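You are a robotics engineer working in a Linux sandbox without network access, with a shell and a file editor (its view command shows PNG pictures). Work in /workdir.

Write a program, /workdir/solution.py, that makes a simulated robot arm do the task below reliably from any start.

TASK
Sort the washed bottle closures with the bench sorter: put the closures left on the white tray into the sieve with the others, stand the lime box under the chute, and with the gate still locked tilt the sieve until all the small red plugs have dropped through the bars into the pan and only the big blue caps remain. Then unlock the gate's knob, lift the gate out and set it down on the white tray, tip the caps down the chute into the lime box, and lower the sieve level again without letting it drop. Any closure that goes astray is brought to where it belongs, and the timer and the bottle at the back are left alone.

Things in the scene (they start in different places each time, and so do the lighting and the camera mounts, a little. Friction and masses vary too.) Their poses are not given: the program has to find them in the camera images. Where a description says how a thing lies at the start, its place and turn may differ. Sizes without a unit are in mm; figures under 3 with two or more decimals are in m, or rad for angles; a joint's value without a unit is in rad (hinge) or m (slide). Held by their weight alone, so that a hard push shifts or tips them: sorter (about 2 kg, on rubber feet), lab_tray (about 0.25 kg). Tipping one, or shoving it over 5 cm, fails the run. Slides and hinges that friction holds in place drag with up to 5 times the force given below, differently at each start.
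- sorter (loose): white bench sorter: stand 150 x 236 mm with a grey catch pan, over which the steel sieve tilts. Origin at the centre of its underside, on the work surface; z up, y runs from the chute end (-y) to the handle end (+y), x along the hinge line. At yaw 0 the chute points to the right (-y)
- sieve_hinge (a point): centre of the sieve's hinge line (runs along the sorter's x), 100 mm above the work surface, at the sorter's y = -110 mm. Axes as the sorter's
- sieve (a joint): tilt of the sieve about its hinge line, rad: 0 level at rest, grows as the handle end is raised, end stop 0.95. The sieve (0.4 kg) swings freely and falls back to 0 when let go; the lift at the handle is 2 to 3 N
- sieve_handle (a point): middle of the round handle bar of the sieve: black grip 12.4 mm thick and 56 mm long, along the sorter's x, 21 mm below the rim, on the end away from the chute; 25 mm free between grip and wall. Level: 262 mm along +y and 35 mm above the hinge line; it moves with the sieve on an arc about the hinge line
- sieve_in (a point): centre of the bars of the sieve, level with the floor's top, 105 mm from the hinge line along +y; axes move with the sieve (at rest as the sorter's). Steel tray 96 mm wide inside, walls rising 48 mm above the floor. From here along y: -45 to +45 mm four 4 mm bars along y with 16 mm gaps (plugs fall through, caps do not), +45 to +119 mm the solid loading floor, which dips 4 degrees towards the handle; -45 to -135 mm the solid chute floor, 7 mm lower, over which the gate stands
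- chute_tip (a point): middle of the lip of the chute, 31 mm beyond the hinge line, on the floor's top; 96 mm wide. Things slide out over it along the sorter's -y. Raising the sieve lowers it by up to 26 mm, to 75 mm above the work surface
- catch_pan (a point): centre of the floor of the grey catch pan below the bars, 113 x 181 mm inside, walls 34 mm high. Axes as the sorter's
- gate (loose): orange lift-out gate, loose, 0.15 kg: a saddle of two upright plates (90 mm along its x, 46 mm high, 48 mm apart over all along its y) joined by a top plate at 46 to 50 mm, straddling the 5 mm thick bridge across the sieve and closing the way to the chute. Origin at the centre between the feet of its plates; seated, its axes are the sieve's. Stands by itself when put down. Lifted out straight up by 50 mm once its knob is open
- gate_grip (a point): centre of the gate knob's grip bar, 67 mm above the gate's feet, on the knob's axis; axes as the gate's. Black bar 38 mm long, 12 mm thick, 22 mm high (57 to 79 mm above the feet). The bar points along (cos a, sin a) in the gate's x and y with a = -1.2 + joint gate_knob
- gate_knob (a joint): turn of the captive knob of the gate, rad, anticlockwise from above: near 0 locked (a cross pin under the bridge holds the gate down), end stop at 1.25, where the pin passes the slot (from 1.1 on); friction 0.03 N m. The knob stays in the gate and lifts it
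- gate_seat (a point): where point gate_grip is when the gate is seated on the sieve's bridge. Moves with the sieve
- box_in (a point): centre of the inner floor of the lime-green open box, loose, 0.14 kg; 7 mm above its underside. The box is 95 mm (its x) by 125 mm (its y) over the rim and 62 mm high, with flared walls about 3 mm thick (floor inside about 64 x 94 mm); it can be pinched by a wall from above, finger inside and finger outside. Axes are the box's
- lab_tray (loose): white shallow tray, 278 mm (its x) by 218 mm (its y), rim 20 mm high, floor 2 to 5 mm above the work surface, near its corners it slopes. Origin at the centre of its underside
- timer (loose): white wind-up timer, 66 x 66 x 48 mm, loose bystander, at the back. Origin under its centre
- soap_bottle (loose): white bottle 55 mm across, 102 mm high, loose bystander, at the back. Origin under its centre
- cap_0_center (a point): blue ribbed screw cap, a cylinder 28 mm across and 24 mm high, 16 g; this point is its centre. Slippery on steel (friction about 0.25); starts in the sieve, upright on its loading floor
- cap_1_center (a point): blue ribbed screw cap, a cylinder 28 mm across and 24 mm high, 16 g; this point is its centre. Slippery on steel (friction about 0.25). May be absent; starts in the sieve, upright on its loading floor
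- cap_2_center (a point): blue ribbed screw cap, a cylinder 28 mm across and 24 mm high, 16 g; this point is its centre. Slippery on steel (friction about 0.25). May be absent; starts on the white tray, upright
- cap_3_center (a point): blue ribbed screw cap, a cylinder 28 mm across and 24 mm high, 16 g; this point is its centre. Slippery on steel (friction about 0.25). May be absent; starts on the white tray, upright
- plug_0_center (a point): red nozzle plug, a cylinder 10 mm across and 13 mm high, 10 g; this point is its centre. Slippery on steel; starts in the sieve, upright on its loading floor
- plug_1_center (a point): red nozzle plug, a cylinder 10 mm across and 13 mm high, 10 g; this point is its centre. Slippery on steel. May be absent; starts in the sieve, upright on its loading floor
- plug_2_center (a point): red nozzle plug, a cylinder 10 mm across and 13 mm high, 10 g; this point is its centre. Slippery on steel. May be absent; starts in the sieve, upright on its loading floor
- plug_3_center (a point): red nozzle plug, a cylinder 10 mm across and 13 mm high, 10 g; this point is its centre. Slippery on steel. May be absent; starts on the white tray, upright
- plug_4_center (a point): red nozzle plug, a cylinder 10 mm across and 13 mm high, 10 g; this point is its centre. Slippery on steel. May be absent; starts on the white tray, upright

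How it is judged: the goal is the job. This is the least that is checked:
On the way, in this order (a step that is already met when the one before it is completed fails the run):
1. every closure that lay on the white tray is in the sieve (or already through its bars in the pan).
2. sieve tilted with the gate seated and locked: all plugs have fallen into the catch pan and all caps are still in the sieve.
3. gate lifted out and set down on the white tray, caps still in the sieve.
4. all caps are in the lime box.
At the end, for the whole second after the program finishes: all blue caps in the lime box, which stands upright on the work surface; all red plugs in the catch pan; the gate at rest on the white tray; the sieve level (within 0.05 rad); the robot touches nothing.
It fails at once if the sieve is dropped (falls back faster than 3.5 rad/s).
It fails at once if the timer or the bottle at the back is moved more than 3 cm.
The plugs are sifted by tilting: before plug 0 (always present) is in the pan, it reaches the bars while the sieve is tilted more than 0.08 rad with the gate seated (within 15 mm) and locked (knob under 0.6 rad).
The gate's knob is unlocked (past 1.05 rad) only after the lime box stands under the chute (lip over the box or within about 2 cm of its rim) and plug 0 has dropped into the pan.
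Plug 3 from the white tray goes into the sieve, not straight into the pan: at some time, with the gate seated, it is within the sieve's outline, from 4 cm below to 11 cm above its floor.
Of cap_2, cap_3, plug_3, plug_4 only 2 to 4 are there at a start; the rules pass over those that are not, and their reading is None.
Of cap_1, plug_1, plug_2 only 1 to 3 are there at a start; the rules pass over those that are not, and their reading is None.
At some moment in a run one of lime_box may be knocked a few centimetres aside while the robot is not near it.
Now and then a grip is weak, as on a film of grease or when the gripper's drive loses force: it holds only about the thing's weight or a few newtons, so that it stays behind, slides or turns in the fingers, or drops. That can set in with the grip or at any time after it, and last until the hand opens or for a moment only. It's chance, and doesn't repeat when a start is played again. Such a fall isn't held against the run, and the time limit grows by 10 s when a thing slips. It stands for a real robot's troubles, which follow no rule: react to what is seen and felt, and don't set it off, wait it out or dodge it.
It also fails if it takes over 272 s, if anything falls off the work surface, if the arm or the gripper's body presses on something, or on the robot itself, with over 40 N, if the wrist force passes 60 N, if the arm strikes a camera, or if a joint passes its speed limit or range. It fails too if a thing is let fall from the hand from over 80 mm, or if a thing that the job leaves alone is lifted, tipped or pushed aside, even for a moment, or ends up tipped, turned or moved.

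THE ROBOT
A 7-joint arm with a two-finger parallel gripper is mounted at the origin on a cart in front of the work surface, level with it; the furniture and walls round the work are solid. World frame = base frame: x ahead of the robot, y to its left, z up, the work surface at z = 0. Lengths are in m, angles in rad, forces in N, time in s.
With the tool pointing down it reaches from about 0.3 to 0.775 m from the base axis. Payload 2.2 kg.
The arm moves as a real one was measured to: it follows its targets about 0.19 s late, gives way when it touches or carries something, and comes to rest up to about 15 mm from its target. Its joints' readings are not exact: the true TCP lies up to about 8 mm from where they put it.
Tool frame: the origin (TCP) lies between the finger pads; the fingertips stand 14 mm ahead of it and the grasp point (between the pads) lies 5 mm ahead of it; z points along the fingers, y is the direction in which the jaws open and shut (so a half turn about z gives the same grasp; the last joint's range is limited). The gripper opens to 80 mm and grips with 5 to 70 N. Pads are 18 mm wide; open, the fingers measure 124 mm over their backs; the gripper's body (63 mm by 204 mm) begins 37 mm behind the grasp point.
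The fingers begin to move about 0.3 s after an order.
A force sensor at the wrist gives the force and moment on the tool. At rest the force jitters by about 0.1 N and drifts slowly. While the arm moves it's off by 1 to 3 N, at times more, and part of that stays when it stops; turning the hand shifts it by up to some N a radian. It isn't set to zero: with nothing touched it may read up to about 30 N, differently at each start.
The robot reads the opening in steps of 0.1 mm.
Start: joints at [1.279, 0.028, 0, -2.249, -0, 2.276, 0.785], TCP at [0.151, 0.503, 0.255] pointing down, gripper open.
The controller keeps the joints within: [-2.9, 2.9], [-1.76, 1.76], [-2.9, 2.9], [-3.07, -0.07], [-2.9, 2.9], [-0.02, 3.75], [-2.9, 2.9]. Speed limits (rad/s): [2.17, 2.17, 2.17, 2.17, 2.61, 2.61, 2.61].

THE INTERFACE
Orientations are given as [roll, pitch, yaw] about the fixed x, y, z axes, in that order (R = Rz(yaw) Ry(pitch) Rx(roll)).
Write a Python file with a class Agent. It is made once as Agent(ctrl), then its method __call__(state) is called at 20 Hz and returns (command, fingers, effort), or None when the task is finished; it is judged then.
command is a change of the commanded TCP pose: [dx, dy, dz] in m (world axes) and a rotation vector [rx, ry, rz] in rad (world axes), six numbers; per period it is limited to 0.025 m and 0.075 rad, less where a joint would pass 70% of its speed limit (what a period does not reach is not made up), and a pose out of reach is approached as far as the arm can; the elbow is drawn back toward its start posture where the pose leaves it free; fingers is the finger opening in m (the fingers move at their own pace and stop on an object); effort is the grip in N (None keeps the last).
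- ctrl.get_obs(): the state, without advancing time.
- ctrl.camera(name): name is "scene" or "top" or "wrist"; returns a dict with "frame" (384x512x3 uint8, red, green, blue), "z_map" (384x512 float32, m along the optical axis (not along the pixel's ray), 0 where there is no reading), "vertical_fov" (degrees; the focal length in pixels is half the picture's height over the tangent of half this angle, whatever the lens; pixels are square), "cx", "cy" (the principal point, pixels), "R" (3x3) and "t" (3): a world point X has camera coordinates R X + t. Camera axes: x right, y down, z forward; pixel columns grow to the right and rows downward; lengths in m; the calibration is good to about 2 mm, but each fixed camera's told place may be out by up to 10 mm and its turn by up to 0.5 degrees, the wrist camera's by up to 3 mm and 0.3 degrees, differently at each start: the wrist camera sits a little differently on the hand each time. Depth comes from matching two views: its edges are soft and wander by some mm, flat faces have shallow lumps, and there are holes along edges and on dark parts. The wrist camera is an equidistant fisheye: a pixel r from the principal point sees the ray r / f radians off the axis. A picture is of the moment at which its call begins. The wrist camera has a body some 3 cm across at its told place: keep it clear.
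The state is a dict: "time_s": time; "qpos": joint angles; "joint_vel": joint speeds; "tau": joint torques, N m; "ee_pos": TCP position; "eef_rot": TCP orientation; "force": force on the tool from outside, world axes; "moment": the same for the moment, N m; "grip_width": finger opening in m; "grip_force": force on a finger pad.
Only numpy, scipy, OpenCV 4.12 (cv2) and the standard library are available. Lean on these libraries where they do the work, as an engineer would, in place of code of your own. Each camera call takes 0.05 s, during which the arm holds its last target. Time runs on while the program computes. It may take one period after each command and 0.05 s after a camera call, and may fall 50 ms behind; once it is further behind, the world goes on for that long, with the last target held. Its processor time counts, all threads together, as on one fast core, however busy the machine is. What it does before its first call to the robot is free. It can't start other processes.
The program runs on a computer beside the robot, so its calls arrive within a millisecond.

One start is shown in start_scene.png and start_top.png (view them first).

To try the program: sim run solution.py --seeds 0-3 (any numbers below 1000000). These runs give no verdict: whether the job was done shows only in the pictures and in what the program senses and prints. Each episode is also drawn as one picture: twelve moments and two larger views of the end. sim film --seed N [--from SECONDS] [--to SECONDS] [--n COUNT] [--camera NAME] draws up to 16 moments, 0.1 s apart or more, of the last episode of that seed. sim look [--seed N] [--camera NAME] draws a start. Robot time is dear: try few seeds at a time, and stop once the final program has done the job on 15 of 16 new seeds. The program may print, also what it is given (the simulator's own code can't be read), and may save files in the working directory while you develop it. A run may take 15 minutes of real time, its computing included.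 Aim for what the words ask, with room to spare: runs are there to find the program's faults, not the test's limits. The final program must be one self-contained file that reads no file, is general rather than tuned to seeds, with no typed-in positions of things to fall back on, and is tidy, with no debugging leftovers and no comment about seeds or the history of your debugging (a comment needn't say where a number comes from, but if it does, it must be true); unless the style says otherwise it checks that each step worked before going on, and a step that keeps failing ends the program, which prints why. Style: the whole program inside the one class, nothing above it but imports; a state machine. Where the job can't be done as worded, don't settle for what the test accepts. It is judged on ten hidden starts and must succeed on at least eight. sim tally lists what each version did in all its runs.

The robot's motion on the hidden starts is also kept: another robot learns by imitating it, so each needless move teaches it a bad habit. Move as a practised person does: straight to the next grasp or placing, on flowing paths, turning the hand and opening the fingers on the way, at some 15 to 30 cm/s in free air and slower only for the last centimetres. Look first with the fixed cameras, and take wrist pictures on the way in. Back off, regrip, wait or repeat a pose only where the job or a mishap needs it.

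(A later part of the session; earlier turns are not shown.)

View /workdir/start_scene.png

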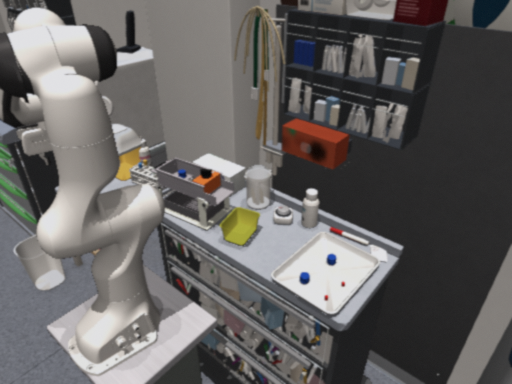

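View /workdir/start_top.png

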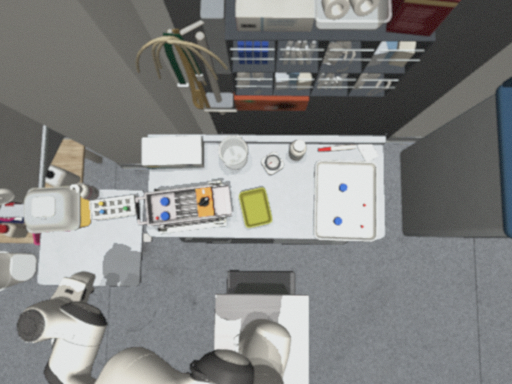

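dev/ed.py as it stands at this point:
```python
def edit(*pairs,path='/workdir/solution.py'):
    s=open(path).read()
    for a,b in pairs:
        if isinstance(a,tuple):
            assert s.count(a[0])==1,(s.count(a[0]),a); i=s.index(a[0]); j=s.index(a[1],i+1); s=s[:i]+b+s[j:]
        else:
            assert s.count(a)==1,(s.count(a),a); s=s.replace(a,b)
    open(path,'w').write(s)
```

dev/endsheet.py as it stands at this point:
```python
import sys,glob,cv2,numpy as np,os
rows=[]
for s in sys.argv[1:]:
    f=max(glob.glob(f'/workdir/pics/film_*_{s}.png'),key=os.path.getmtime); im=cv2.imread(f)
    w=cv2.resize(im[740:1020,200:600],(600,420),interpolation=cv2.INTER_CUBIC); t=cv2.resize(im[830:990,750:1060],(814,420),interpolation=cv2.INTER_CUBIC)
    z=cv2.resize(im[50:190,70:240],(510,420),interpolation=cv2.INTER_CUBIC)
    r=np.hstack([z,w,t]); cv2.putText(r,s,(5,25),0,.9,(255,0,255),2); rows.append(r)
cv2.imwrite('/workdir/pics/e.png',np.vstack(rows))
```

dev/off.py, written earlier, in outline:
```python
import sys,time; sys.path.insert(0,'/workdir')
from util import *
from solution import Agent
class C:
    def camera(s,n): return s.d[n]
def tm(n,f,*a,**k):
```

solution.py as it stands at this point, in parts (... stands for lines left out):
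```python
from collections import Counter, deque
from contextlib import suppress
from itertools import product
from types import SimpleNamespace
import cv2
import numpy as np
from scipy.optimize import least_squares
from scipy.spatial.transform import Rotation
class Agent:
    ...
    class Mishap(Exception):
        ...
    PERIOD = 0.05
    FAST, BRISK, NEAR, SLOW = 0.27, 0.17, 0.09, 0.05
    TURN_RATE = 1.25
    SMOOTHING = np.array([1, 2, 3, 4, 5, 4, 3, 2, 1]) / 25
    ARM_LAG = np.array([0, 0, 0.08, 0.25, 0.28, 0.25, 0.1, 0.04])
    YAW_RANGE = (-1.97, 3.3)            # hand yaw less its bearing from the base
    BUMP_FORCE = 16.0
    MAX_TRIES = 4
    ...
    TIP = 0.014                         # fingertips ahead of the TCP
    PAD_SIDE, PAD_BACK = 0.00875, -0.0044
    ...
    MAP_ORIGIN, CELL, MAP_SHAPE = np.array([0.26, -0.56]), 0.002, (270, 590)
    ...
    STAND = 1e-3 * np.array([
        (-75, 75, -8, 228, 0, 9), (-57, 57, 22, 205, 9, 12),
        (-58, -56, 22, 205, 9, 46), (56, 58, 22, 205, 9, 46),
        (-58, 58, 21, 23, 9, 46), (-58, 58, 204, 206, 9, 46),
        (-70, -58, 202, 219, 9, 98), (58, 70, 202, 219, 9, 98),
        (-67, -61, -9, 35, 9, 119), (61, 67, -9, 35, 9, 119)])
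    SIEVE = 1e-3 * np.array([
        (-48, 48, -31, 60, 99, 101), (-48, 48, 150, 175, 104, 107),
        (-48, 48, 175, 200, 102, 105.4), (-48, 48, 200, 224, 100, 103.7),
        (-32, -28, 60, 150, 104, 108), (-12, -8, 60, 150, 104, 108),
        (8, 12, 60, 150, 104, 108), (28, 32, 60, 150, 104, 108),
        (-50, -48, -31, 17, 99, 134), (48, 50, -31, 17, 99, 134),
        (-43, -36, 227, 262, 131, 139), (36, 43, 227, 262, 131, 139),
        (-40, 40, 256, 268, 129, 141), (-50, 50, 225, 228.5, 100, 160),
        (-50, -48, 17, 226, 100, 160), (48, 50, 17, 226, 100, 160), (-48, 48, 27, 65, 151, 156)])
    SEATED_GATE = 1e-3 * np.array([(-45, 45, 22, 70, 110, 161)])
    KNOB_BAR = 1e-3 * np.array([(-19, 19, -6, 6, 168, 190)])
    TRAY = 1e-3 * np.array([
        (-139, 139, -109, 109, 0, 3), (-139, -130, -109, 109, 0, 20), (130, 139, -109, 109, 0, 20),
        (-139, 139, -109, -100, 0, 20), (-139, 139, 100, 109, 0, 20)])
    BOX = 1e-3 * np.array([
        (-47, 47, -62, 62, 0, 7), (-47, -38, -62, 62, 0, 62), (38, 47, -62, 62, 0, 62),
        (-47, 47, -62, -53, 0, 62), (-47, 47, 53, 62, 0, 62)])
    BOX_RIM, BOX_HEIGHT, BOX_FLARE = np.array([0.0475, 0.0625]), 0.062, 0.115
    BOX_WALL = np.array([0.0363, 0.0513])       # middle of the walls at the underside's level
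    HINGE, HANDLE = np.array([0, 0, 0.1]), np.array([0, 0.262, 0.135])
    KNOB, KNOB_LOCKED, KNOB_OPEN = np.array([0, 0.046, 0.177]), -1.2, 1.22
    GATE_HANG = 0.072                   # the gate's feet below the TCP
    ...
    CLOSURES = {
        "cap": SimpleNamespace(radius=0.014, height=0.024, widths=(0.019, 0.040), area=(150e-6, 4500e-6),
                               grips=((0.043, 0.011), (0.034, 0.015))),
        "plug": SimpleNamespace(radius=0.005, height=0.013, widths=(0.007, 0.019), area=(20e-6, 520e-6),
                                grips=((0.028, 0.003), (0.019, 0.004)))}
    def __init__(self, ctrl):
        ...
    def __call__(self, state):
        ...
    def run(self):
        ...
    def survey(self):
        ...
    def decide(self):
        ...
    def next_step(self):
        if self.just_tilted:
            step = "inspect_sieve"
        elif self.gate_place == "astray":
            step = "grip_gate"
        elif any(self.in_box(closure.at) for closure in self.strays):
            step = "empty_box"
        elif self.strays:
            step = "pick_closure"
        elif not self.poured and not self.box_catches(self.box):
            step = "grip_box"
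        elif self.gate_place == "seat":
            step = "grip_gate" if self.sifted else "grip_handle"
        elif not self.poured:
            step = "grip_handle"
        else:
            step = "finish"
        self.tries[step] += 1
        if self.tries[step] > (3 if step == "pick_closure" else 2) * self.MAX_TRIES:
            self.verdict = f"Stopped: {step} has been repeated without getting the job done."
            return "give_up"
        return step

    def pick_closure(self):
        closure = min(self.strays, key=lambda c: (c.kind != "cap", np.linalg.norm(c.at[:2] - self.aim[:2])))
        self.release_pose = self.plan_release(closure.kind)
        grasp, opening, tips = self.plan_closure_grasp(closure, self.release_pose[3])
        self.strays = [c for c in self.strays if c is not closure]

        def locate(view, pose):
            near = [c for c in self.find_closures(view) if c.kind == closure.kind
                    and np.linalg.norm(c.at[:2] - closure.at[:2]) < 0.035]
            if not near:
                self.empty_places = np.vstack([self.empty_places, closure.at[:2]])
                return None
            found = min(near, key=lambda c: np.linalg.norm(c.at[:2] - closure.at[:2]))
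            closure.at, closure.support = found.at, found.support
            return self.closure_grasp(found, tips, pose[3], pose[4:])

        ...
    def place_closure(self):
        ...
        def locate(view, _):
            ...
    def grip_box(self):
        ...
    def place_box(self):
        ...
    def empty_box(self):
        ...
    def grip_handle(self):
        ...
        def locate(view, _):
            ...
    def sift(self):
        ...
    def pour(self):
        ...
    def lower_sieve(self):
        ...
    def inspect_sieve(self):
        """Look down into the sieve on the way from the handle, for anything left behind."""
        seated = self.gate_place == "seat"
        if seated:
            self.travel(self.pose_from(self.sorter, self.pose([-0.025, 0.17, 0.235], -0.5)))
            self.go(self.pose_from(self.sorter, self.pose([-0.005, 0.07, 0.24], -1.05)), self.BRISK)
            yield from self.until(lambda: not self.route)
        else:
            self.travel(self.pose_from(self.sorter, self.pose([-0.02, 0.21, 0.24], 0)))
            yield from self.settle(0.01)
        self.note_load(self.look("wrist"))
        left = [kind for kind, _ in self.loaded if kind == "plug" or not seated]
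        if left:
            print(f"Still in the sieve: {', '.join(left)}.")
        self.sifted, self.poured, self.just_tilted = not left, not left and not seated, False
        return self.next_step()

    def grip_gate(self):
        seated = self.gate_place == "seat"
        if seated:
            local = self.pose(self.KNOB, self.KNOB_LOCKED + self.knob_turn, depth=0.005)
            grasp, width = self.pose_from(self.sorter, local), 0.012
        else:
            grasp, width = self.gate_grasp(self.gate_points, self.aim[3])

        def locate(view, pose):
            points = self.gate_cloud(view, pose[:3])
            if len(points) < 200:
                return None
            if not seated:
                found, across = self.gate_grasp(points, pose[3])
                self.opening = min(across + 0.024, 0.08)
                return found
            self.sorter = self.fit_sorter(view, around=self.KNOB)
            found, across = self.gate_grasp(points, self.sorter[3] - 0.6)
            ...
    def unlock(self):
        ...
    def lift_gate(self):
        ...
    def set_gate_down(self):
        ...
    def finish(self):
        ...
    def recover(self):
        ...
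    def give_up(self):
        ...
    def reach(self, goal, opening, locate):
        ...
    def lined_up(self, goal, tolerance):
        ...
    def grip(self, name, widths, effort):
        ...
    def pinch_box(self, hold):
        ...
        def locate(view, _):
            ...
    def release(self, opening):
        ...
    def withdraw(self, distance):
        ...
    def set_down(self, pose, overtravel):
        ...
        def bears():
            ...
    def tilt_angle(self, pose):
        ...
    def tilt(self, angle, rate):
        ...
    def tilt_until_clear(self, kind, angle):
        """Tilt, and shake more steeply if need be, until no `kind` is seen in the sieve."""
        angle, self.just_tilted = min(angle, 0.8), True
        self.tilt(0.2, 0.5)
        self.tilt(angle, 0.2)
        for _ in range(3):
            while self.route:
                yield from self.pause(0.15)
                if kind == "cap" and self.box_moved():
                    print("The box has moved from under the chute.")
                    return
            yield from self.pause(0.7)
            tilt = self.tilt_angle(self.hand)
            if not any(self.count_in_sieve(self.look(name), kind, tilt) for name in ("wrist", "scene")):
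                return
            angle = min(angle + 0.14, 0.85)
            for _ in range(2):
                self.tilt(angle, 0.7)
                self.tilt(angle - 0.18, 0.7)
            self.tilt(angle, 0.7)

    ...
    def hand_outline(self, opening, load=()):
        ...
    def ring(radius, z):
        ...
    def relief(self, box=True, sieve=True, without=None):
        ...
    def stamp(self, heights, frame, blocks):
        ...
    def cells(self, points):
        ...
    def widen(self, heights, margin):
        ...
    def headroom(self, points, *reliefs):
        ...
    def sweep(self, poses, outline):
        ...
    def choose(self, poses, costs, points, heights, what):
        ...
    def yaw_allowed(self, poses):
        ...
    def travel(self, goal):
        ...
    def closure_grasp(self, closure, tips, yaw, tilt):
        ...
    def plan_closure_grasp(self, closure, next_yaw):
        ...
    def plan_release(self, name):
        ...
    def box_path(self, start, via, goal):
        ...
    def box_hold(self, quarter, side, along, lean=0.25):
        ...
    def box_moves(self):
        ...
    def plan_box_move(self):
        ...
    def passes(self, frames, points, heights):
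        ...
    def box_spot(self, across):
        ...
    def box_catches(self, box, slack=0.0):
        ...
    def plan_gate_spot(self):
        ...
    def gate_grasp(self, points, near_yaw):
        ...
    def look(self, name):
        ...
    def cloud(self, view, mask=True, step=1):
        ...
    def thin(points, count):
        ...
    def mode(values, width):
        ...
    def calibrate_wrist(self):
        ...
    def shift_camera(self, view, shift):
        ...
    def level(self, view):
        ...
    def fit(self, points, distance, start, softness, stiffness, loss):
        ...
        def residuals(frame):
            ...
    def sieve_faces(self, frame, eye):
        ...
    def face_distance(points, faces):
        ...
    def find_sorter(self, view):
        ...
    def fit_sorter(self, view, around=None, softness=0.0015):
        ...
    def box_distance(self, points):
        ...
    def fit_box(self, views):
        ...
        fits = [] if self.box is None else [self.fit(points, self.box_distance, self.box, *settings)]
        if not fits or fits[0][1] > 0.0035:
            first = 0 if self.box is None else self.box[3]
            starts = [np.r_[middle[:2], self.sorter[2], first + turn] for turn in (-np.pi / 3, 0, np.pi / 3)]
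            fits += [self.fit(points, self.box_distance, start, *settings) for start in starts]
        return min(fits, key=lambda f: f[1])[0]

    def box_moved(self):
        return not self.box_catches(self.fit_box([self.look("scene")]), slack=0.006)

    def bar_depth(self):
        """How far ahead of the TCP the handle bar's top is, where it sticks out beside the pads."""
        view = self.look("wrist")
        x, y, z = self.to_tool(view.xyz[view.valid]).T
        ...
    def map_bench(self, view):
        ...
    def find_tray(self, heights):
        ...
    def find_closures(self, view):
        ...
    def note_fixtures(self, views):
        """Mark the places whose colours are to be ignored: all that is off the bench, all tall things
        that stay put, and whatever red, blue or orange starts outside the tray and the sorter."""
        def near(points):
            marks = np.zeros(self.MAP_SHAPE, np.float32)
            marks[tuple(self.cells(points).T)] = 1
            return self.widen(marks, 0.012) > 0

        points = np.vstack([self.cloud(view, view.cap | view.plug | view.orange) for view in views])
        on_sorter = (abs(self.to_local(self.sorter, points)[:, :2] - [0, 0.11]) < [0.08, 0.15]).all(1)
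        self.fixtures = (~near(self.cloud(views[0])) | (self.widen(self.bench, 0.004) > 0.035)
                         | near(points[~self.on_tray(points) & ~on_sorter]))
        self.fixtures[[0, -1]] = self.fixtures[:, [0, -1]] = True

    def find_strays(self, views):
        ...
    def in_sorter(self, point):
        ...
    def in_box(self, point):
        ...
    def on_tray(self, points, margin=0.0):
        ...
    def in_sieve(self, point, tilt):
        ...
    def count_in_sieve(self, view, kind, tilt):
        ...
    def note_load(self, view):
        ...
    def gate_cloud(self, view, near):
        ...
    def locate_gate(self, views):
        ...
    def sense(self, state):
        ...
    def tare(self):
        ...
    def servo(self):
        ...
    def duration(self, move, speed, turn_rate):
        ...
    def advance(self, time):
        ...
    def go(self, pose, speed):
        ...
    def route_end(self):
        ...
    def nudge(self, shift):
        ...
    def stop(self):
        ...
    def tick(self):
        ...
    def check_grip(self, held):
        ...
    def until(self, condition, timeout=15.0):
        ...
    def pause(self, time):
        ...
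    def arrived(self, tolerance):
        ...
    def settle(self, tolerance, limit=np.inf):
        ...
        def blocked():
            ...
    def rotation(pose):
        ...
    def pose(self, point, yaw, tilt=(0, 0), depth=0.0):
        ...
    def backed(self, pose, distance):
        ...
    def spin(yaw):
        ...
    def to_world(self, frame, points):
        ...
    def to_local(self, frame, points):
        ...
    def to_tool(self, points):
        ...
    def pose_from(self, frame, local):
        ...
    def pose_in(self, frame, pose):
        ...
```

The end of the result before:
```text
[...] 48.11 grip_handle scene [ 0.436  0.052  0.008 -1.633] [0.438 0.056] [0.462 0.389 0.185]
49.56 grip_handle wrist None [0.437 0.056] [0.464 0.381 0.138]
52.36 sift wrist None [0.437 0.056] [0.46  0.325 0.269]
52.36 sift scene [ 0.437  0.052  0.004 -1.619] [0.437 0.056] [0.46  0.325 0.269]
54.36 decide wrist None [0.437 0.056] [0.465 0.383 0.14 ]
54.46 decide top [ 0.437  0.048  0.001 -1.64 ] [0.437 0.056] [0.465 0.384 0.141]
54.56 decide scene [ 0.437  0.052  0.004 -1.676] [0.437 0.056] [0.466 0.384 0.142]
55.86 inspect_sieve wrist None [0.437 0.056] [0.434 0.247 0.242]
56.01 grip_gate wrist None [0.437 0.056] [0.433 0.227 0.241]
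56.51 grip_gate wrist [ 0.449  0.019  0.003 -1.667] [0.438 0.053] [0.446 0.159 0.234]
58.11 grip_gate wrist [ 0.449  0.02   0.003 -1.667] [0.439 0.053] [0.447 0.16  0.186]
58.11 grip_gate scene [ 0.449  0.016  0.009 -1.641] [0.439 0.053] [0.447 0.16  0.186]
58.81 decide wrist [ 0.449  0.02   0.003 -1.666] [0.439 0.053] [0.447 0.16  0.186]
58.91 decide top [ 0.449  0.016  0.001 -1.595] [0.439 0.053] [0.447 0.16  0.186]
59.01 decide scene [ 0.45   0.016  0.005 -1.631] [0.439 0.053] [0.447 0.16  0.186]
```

```bash
cd /workdir/dev; python3 - <<'E'
from ed import edit
edit(
("""        def locate(view, pose):
            points = self.gate_cloud(view, pose[:3])
""","""        def locate(view, pose):
            if seated and self.box_moved(view):
                raise self.Mishap("the box has moved from under the chute")
            points = self.gate_cloud(view, pose[:3])
"""),
("""    def box_moved(self):
        return not self.box_catches(self.fit_box([self.look("scene")]), slack=0.006)""",
"""    def box_moved(self, *views):
        return not self.box_catches(self.fit_box([*views, self.look("scene")]), slack=0.006)"""),
("""            step = "grip_box"
""","""            step = "grip_box"
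            if self.tries[step]:
                print(f"{self.now['time_s']:.1f} s: the box is not under the chute and is fetched again")
"""),
("""        self.fixtures = (~near(self.cloud(views[0])) | (self.widen(self.bench, 0.004) > 0.035)
                         | near(points[~self.on_tray(points) & ~on_sorter]))
        self.fixtures[[0, -1]] = self.fixtures[:, [0, -1]] = True
""","""        ignored = (~near(self.cloud(views[0])) | (self.widen(self.bench, 0.004) > 0.035)
                   | near(points[~self.on_tray(points) & ~on_sorter]))
        ignored[[0, -1]] = ignored[:, [0, -1]] = True
        areas = cv2.connectedComponents((~ignored).astype(np.uint8))[1]
        self.fixtures = areas != np.bincount(areas[~ignored]).argmax()
"""),
("""                    print("The box has moved from under the chute.")
""",""),
("""            print(f"Still in the sieve: {', '.join(left)}.")""","""            print(f"{self.now['time_s']:.1f} s: still in the sieve: {', '.join(left)}")"""),
)
E
cd ..; md5sum solution.py; sim run solution.py --seeds 200-203 | grep -v drawn; python3 dev/endsheet.py 200 201 202 203
```

View /workdir/pics/e.png

```text
13f9f13059b727df91fc4656ebb646a1  solution.py
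seed 200: ran (66.56 s, 0.06 s of it while the program computed)
  peaks (forces smoothed over 0.04 s; joint_speed as a share of its limit): {'wrist_N': 7.78, 'joint_speed': 0.59}
  printed:
    Done: the sieve is empty and level, the gate is on the tray, and no closure is seen astray.
seed 201: ran (74.06 s, 0.06 s of it while the program computed)
  peaks (forces smoothed over 0.04 s; joint_speed as a share of its limit): {'wrist_N': 6.23, 'joint_speed': 0.56}
  printed:
    45.9 s: the box is not under the chute and is fetched again
    Done: the sieve is empty and level, the gate is on the tray, and no closure is seen astray.
seed 202: ran (80.95 s)
  peaks (forces smoothed over 0.04 s; joint_speed as a share of its limit): {'wrist_N': 6.73, 'joint_speed': 0.48}
  printed:
    15.1 s, place_closure: the grip on the cap is weak
    15.3 s, recover: the cap slipped out of the fingers
    Done: the sieve is empty and level, the gate is on the tray, and no closure is seen astray.
seed 203: ran (47.7 s)
  peaks (forces smoothed over 0.04 s; joint_speed as a share of its limit): {'wrist_N': 6.29, 'joint_speed': 0.54}
  printed:
    28.4 s: the box is not under the chute and is fetched again
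    Done: the sieve is empty and level, the gate is on the tray, and no closure is seen astray.
4 run
```

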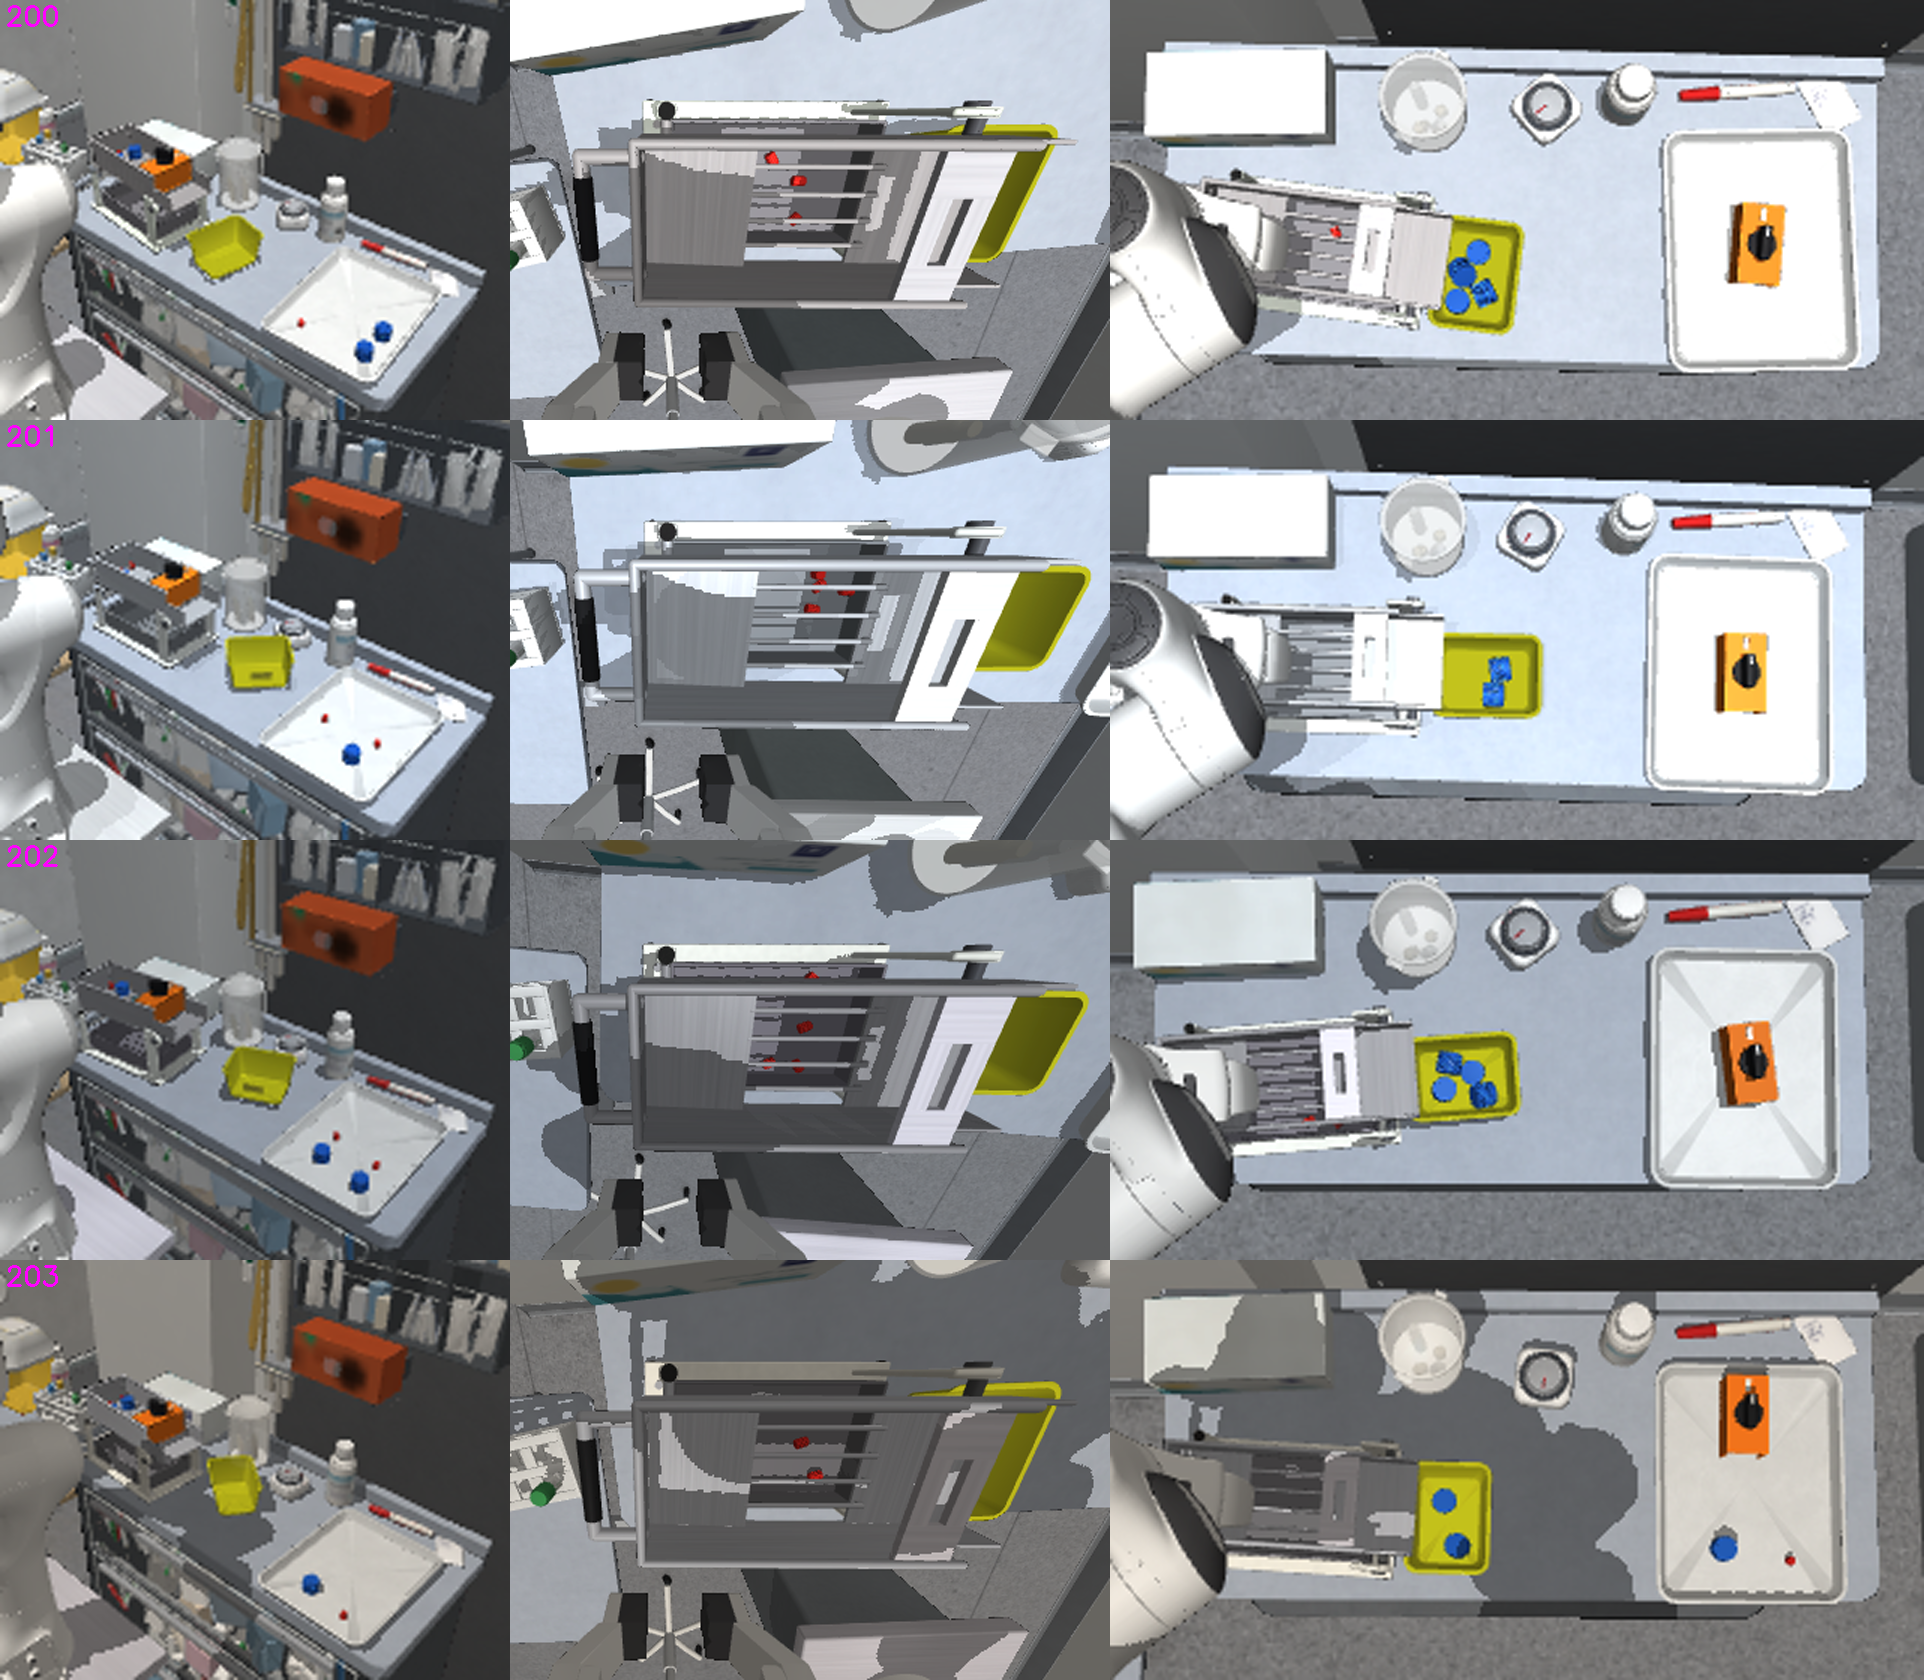

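```bash
cd /workdir; cat dev/cap.py; ls data/start*
```

```text
import numpy as np, pickle, time, os
class Agent:
    def __init__(s, ctrl):
        s.c=ctrl
    def __call__(s, st):
        d={n:s.c.camera(n) for n in ("scene","top","wrist")}
        d['st']=st
        k=len([f for f in os.listdir('/workdir/data') if f.startswith('start')])
        pickle.dump(d,open(f'/workdir/data/start{k}.pkl','wb'))
        print(k,st)
        for n in ("scene","top","wrist"):
            c=d[n]; print(n,c['vertical_fov'],c['cx'],c['cy'],-c['R'].T@c['t'],c['R'])
        return None
data/start0.pkl
data/start1.pkl
data/start2.pkl
data/start3.pkl
data/start4.pkl
data/start5.pkl
data/start6.pkl
data/start7.pkl
```

```bash
cd /workdir; cat > dev/cap.py <<'E'
import pickle, time, os
class Agent:
    def __init__(s, ctrl): s.c=ctrl
    def __call__(s, st):
        d={n:s.c.camera(n) for n in ("scene","top","wrist")}
        d['st']=st; n='%d_%d'%(time.time()*1000%1e8,os.getpid())
        pickle.dump(d,open(f'/workdir/data/cap_{n}.pkl','wb')); print('CAP',n)
E
sim run dev/cap.py --seeds 203,20-42 | awk '/^seed.*ran/{s=$2; sub(":","",s)} /CAP/{print s,$2}' | while read s n; do mv data/cap_$n.pkl data/start$s.pkl; done; ls data/start* | wc -l
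cd dev; cat > tr.py <<'E'
from off import *
import glob,os
def starts():
    D={f.split('start')[1][:-4]:load(f) for f in sorted(glob.glob('../data/start*.pkl'))}
    for i in sorted(glob.glob('../data/[23][0-9]*_*'))[-22:]:
        P=[load(f) for f in sorted(glob.glob(i+'/*.pkl'))[:3]];D[i[-4:]]=dict(st=P[0][2],wrist=P[0][4],top=P[1][4],scene=P[2][4])
    return D
def survey(d):
    c=C();c.d=d;a=Agent(c);a.sense(d['st']);a.calibrate_wrist()
    top,scene=fx=[a.level(a.look(n)) for n in('top','scene')]
    a.sorter=a.find_sorter(top); a.sorter=a.fit_sorter(top,softness=.005)
    a.box=a.fit_box([top]); a.shift_camera(scene,(a.box-a.fit_box([scene]))[:3]*[1,1,0])
    tm('map',a.map_bench,top); tm('fix',a.note_fixtures,fx); a.strays=a.find_strays(fx)
    return a,fx
if __name__=='__main__':
  ims=[]
  for k,d in starts().items():
    a,fx=survey(d); c=dict(d['top']); c['t']=c['t']-c['R']@a.camera_shift['top']
    im=ortho(c,0,0.012,.3,.74,-.52,.1,.002,0).copy()
    px=lambda P:np.rint(np.c_[(.1-P[:,1])/.002,(.74-P[:,0])/.002]).astype(np.int32)
    cv2.polylines(im,[px(a.to_world(a.tray,[(x*.139,y*.109,0) for x,y in((-1,-1),(1,-1),(1,1),(-1,1))]))],True,(255,0,255),1)
    for s in a.strays: cv2.circle(im,px(s.at[None])[0].tolist(),11,(0,200,0),1)
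    cv2.putText(im,'%s n=%d'%(k,len(a.strays)),(2,14),0,.5,(255,255,0)); ims.append(im[:220,:310])
  print(T)
  while len(ims)%7: ims.append(ims[0]*0)
  save('w',np.vstack([np.hstack(ims[i:i+7]) for i in range(0,len(ims),7)]))
E
OPENBLAS_NUM_THREADS=1 python3 tr.py
```

View /workdir/pics/w.png

```text
32
{'map': 102, 'fix': 30}
```

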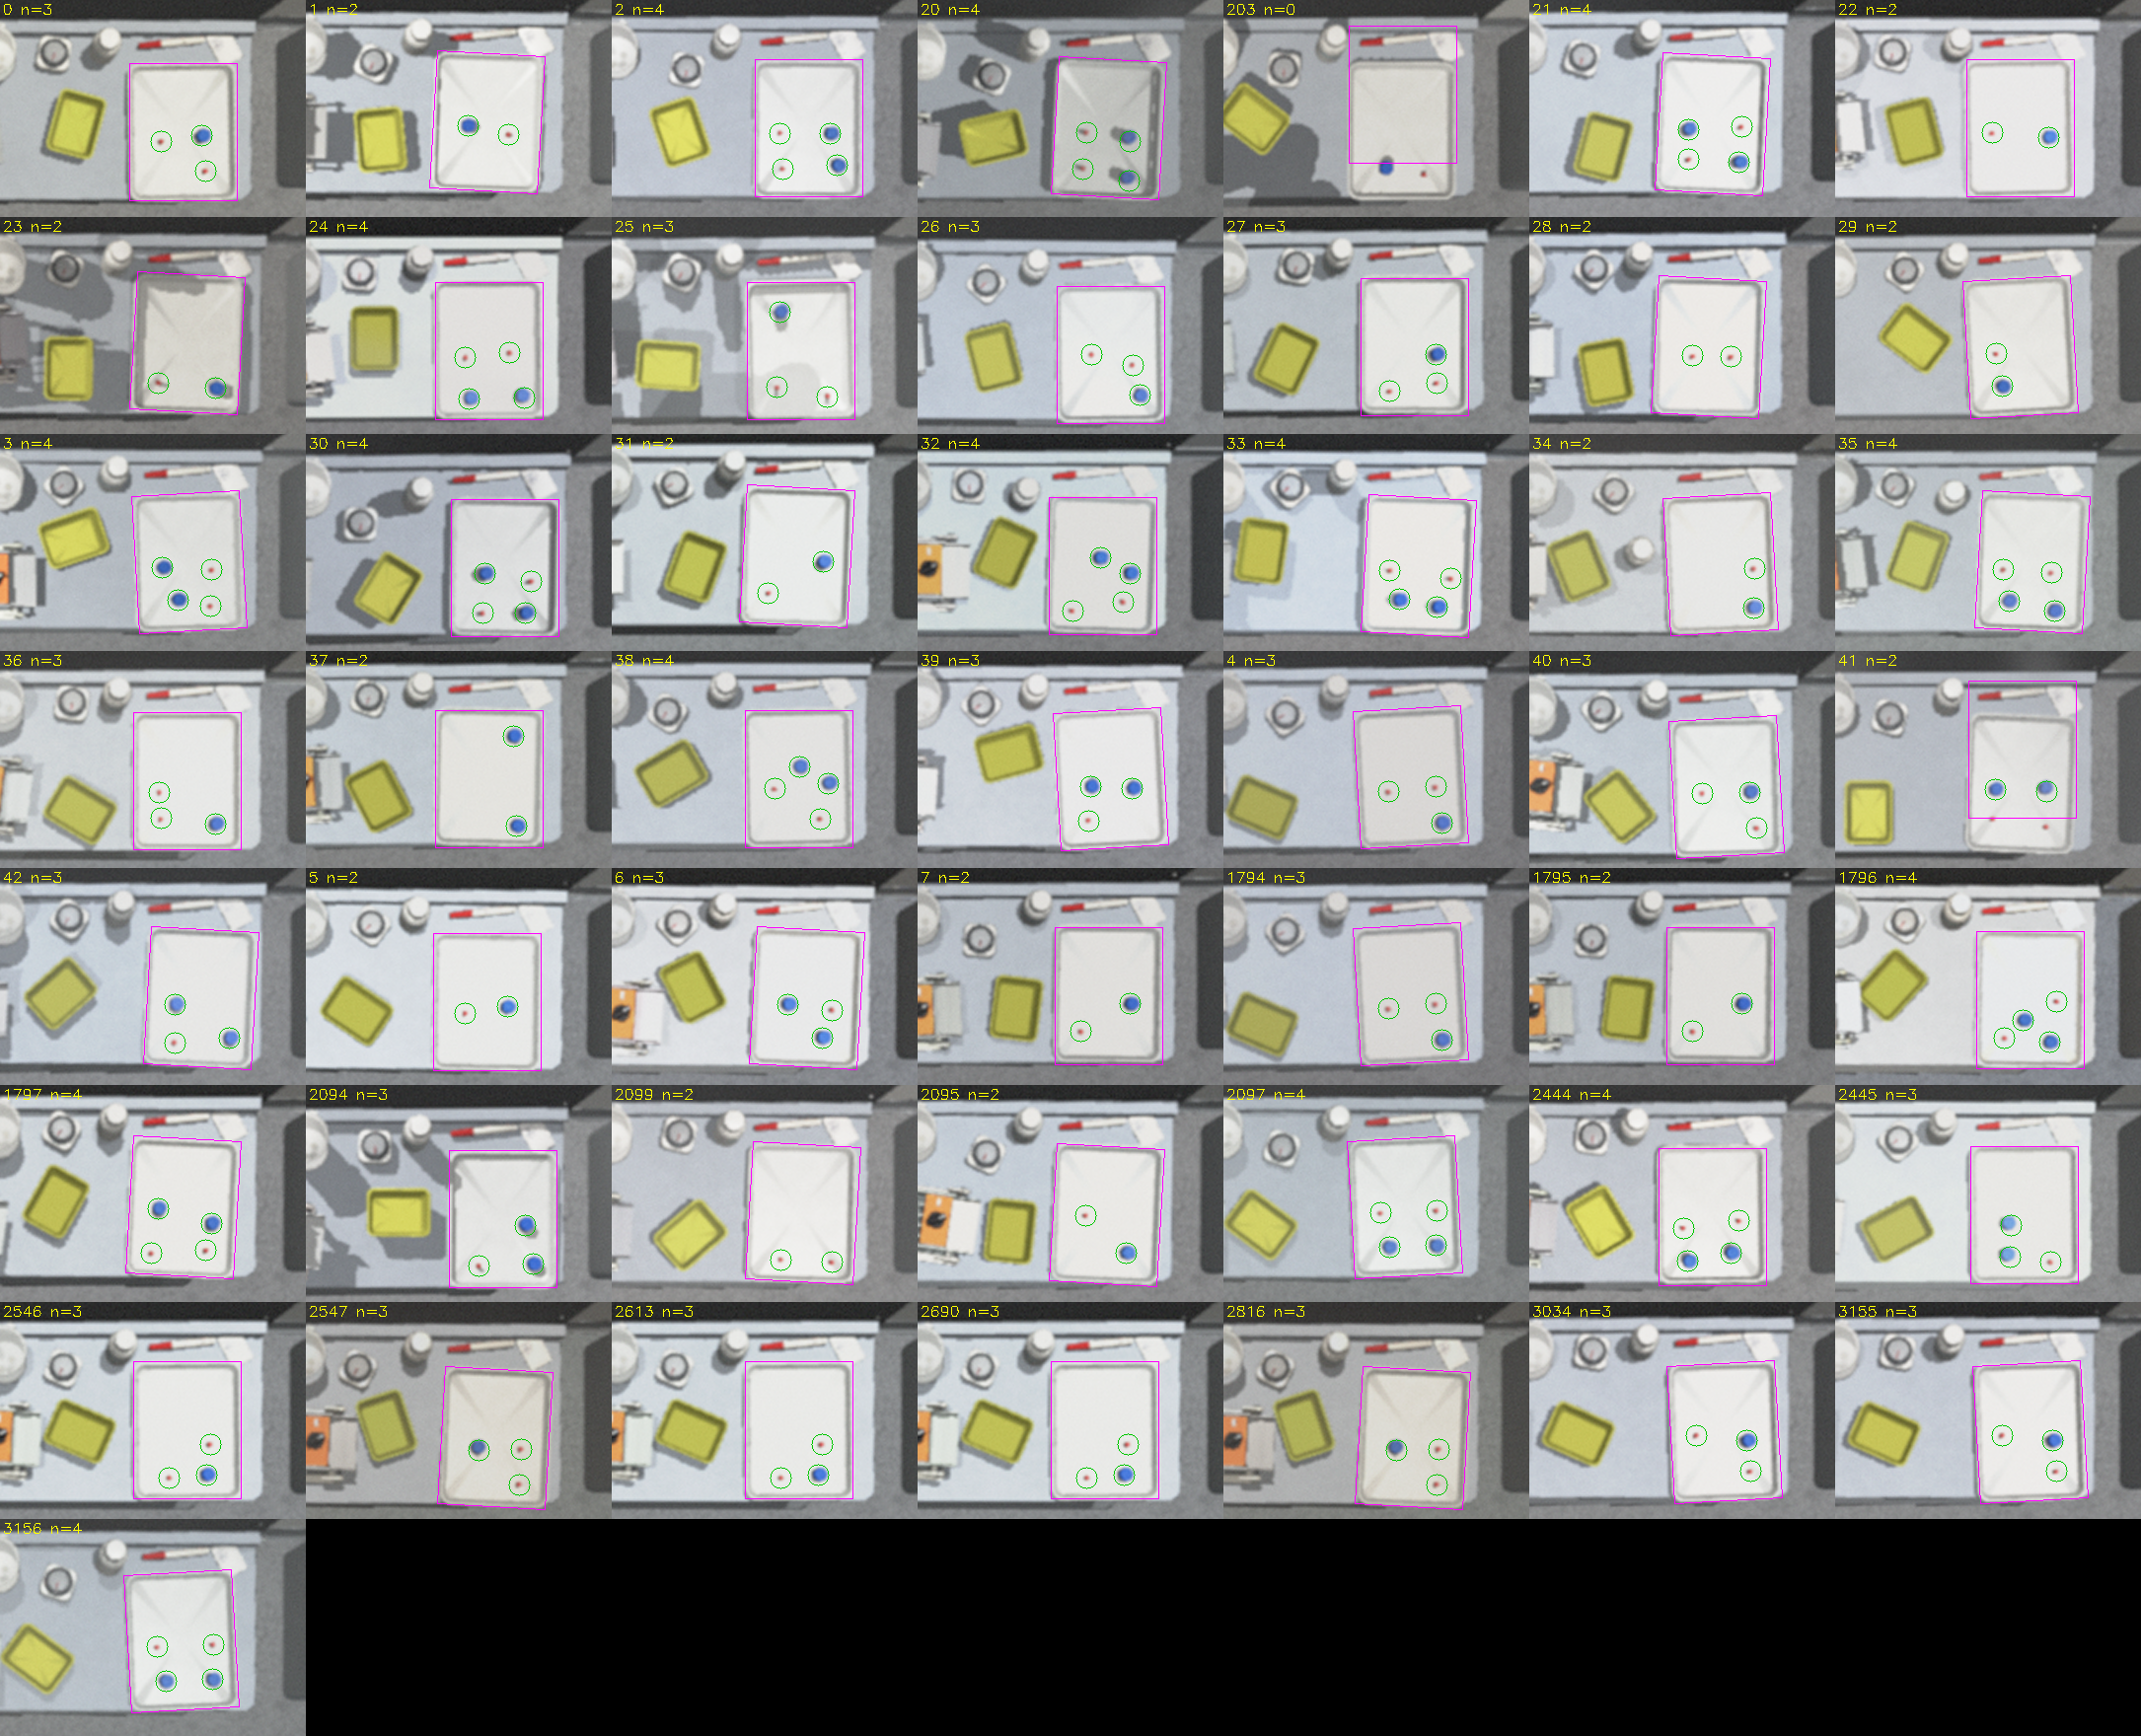

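```bash
cd /workdir/dev; cat > tr2.py <<'E'
from tr import *
H={}
orig=Agent.find_tray
def grab(s,h): H[cur]=h.copy(); return orig(s,h)
Agent.find_tray=grab
for cur,d in starts().items(): survey(d)
pickle.dump(H,open('H.pkl','wb'))
E
OPENBLAS_NUM_THREADS=1 python3 tr2.py; cat > tr3.py <<'E'
from off import *
H=load('H.pkl'); a=Agent(None)
def prep(h):
    coarse = cv2.resize(h, None, fx=0.5, fy=0.5, interpolation=cv2.INTER_AREA)
    r = np.minimum(coarse, 0.03) - cv2.blur(np.minimum(coarse, 0.03), (7, 7))
    return coarse,np.where(coarse < 0.025, np.clip(r, -0.002, 0.005), -0.002).astype(np.float32)
def run(w,thr):
  out=[]
  for k,h in H.items():
    coarse,r=prep(h); cl=np.clip(coarse-thr,0,0.01).astype(np.float32); S=[]
    for yaw in np.radians(np.arange(-90,90,3)):
        poly=lambda hx,hy:np.rint(45+a.to_world([0,0,0,yaw],[(x*hx,y*hy,0) for x,y in((-1,-1),(1,-1),(1,1),(-1,1))])[:,1::-1]/.004).astype(np.int32)
        rim=np.zeros((91,91),np.float32);cv2.polylines(rim,[poly(.135,.105)],True,1,2)
        fl=np.zeros((91,91),np.float32);cv2.fillConvexPoly(fl,poly(.115,.085),1)
        S.append(cv2.matchTemplate(r,rim/rim.sum(),cv2.TM_CCORR)-w*cv2.matchTemplate(np.maximum(r,0) if thr==0 else cl,fl/fl.sum(),cv2.TM_CCORR))
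    S=np.array(S).max(0); i,j=np.unravel_index(S.argmax(),S.shape); b=S.max(); S[max(i-6,0):i+7,max(j-6,0):j+7]=-1
    out.append((round((b-S.max())*1e3,2),k,round(.26+(i+45.25)*.004,3),round(b*1e3,2)))
  print(w,thr,sorted(out)[:5],'x',min(o[2] for o in out),max(o[2] for o in out))
for w,thr in((0,0),(2,0),(4,0),(8,0),(1,.006),(2,.006),(4,.006)): run(w,thr)
save('w',np.vstack([np.hstack([cv2.resize(x[::-1,::-1],(885,405),interpolation=0) for x in(hm(prep(H[k])[0],0,.03),hm(prep(H[k])[1],-.002,.005))]) for k in('203','41','34')]))
E
OPENBLAS_NUM_THREADS=1 python3 tr3.py
```

View /workdir/pics/w.png

```text
0 0 [(np.float32(0.04), '32', np.float64(0.473), np.float32(1.83)), (np.float32(0.09), '2445', np.float64(0.477), np.float32(1.98)), (np.float32(0.11), '203', np.float64(0.549), np.float32(1.82)), (np.float32(0.18), '24', np.float64(0.469), np.float32(2.0)), (np.float32(0.19), '2099', np.float64(0.481), np.float32(1.72))] x 0.461 0.549
2 0 [(np.float32(0.08), '41', np.float64(0.473), np.float32(1.1)), (np.float32(0.17), '24', np.float64(0.469), np.float32(1.03)), (np.float32(0.21), '203', np.float64(0.469), np.float32(1.23)), (np.float32(0.29), '2445', np.float64(0.477), np.float32(1.14)), (np.float32(0.36), '32', np.float64(0.473), np.float32(0.97))] x 0.461 0.493
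4 0 [(np.float32(0.04), '27', np.float64(0.593), np.float32(-0.64)), (np.float32(0.04), '42', np.float64(0.477), np.float32(-0.28)), (np.float32(0.05), '2', np.float64(0.481), np.float32(-0.59)), (np.float32(0.08), '3034', np.float64(0.449), np.float32(-0.04)), (np.float32(0.08), '3155', np.float64(0.449), np.float32(-0.04))] x 0.449 0.593
8 0 [(np.float32(0.01), '22', np.float64(0.589), np.float32(-1.24)), (np.float32(0.01), '2546', np.float64(0.617), np.float32(-0.99)), (np.float32(0.01), '2613', np.float64(0.617), np.float32(-0.99)), (np.float32(0.01), '2690', np.float64(0.617), np.float32(-0.99)), (np.float32(0.04), '3', np.float64(0.597), np.float32(-0.68))] x 0.441 0.617
1 0.006 [(np.float32(0.01), '24', np.float64(0.513), np.float32(1.68)), (np.float32(0.08), '203', np.float64(0.549), np.float32(1.67)), (np.float32(0.16), '2445', np.float64(0.477), np.float32(1.69)), (np.float32(0.17), '41', np.float64(0.541), np.float32(1.45)), (np.float32(0.24), '36', np.float64(0.477), np.float32(1.83))] x 0.461 0.549
2 0.006 [(np.float32(0.05), '203', np.float64(0.549), np.float32(1.52)), (np.float32(0.06), '41', np.float64(0.541), np.float32(1.05)), (np.float32(0.16), '24', np.float64(0.513), np.float32(1.55)), (np.float32(0.23), '2445', np.float64(0.477), np.float32(1.4)), (np.float32(0.24), '36', np.float64(0.477), np.float32(1.65))] x 0.461 0.549
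4 0.006 [(np.float32(0.01), '203', np.float64(0.469), np.float32(1.24)), (np.float32(0.01), '33', np.float64(0.501), np.float32(0.62)), (np.float32(0.06), '37', np.float64(0.481), np.float32(0.69)), (np.float32(0.09), '2444', np.float64(0.477), np.float32(0.4)), (np.float32(0.14), '41', np.float64(0.473), np.float32(0.38))] x 0.461 0.513
```

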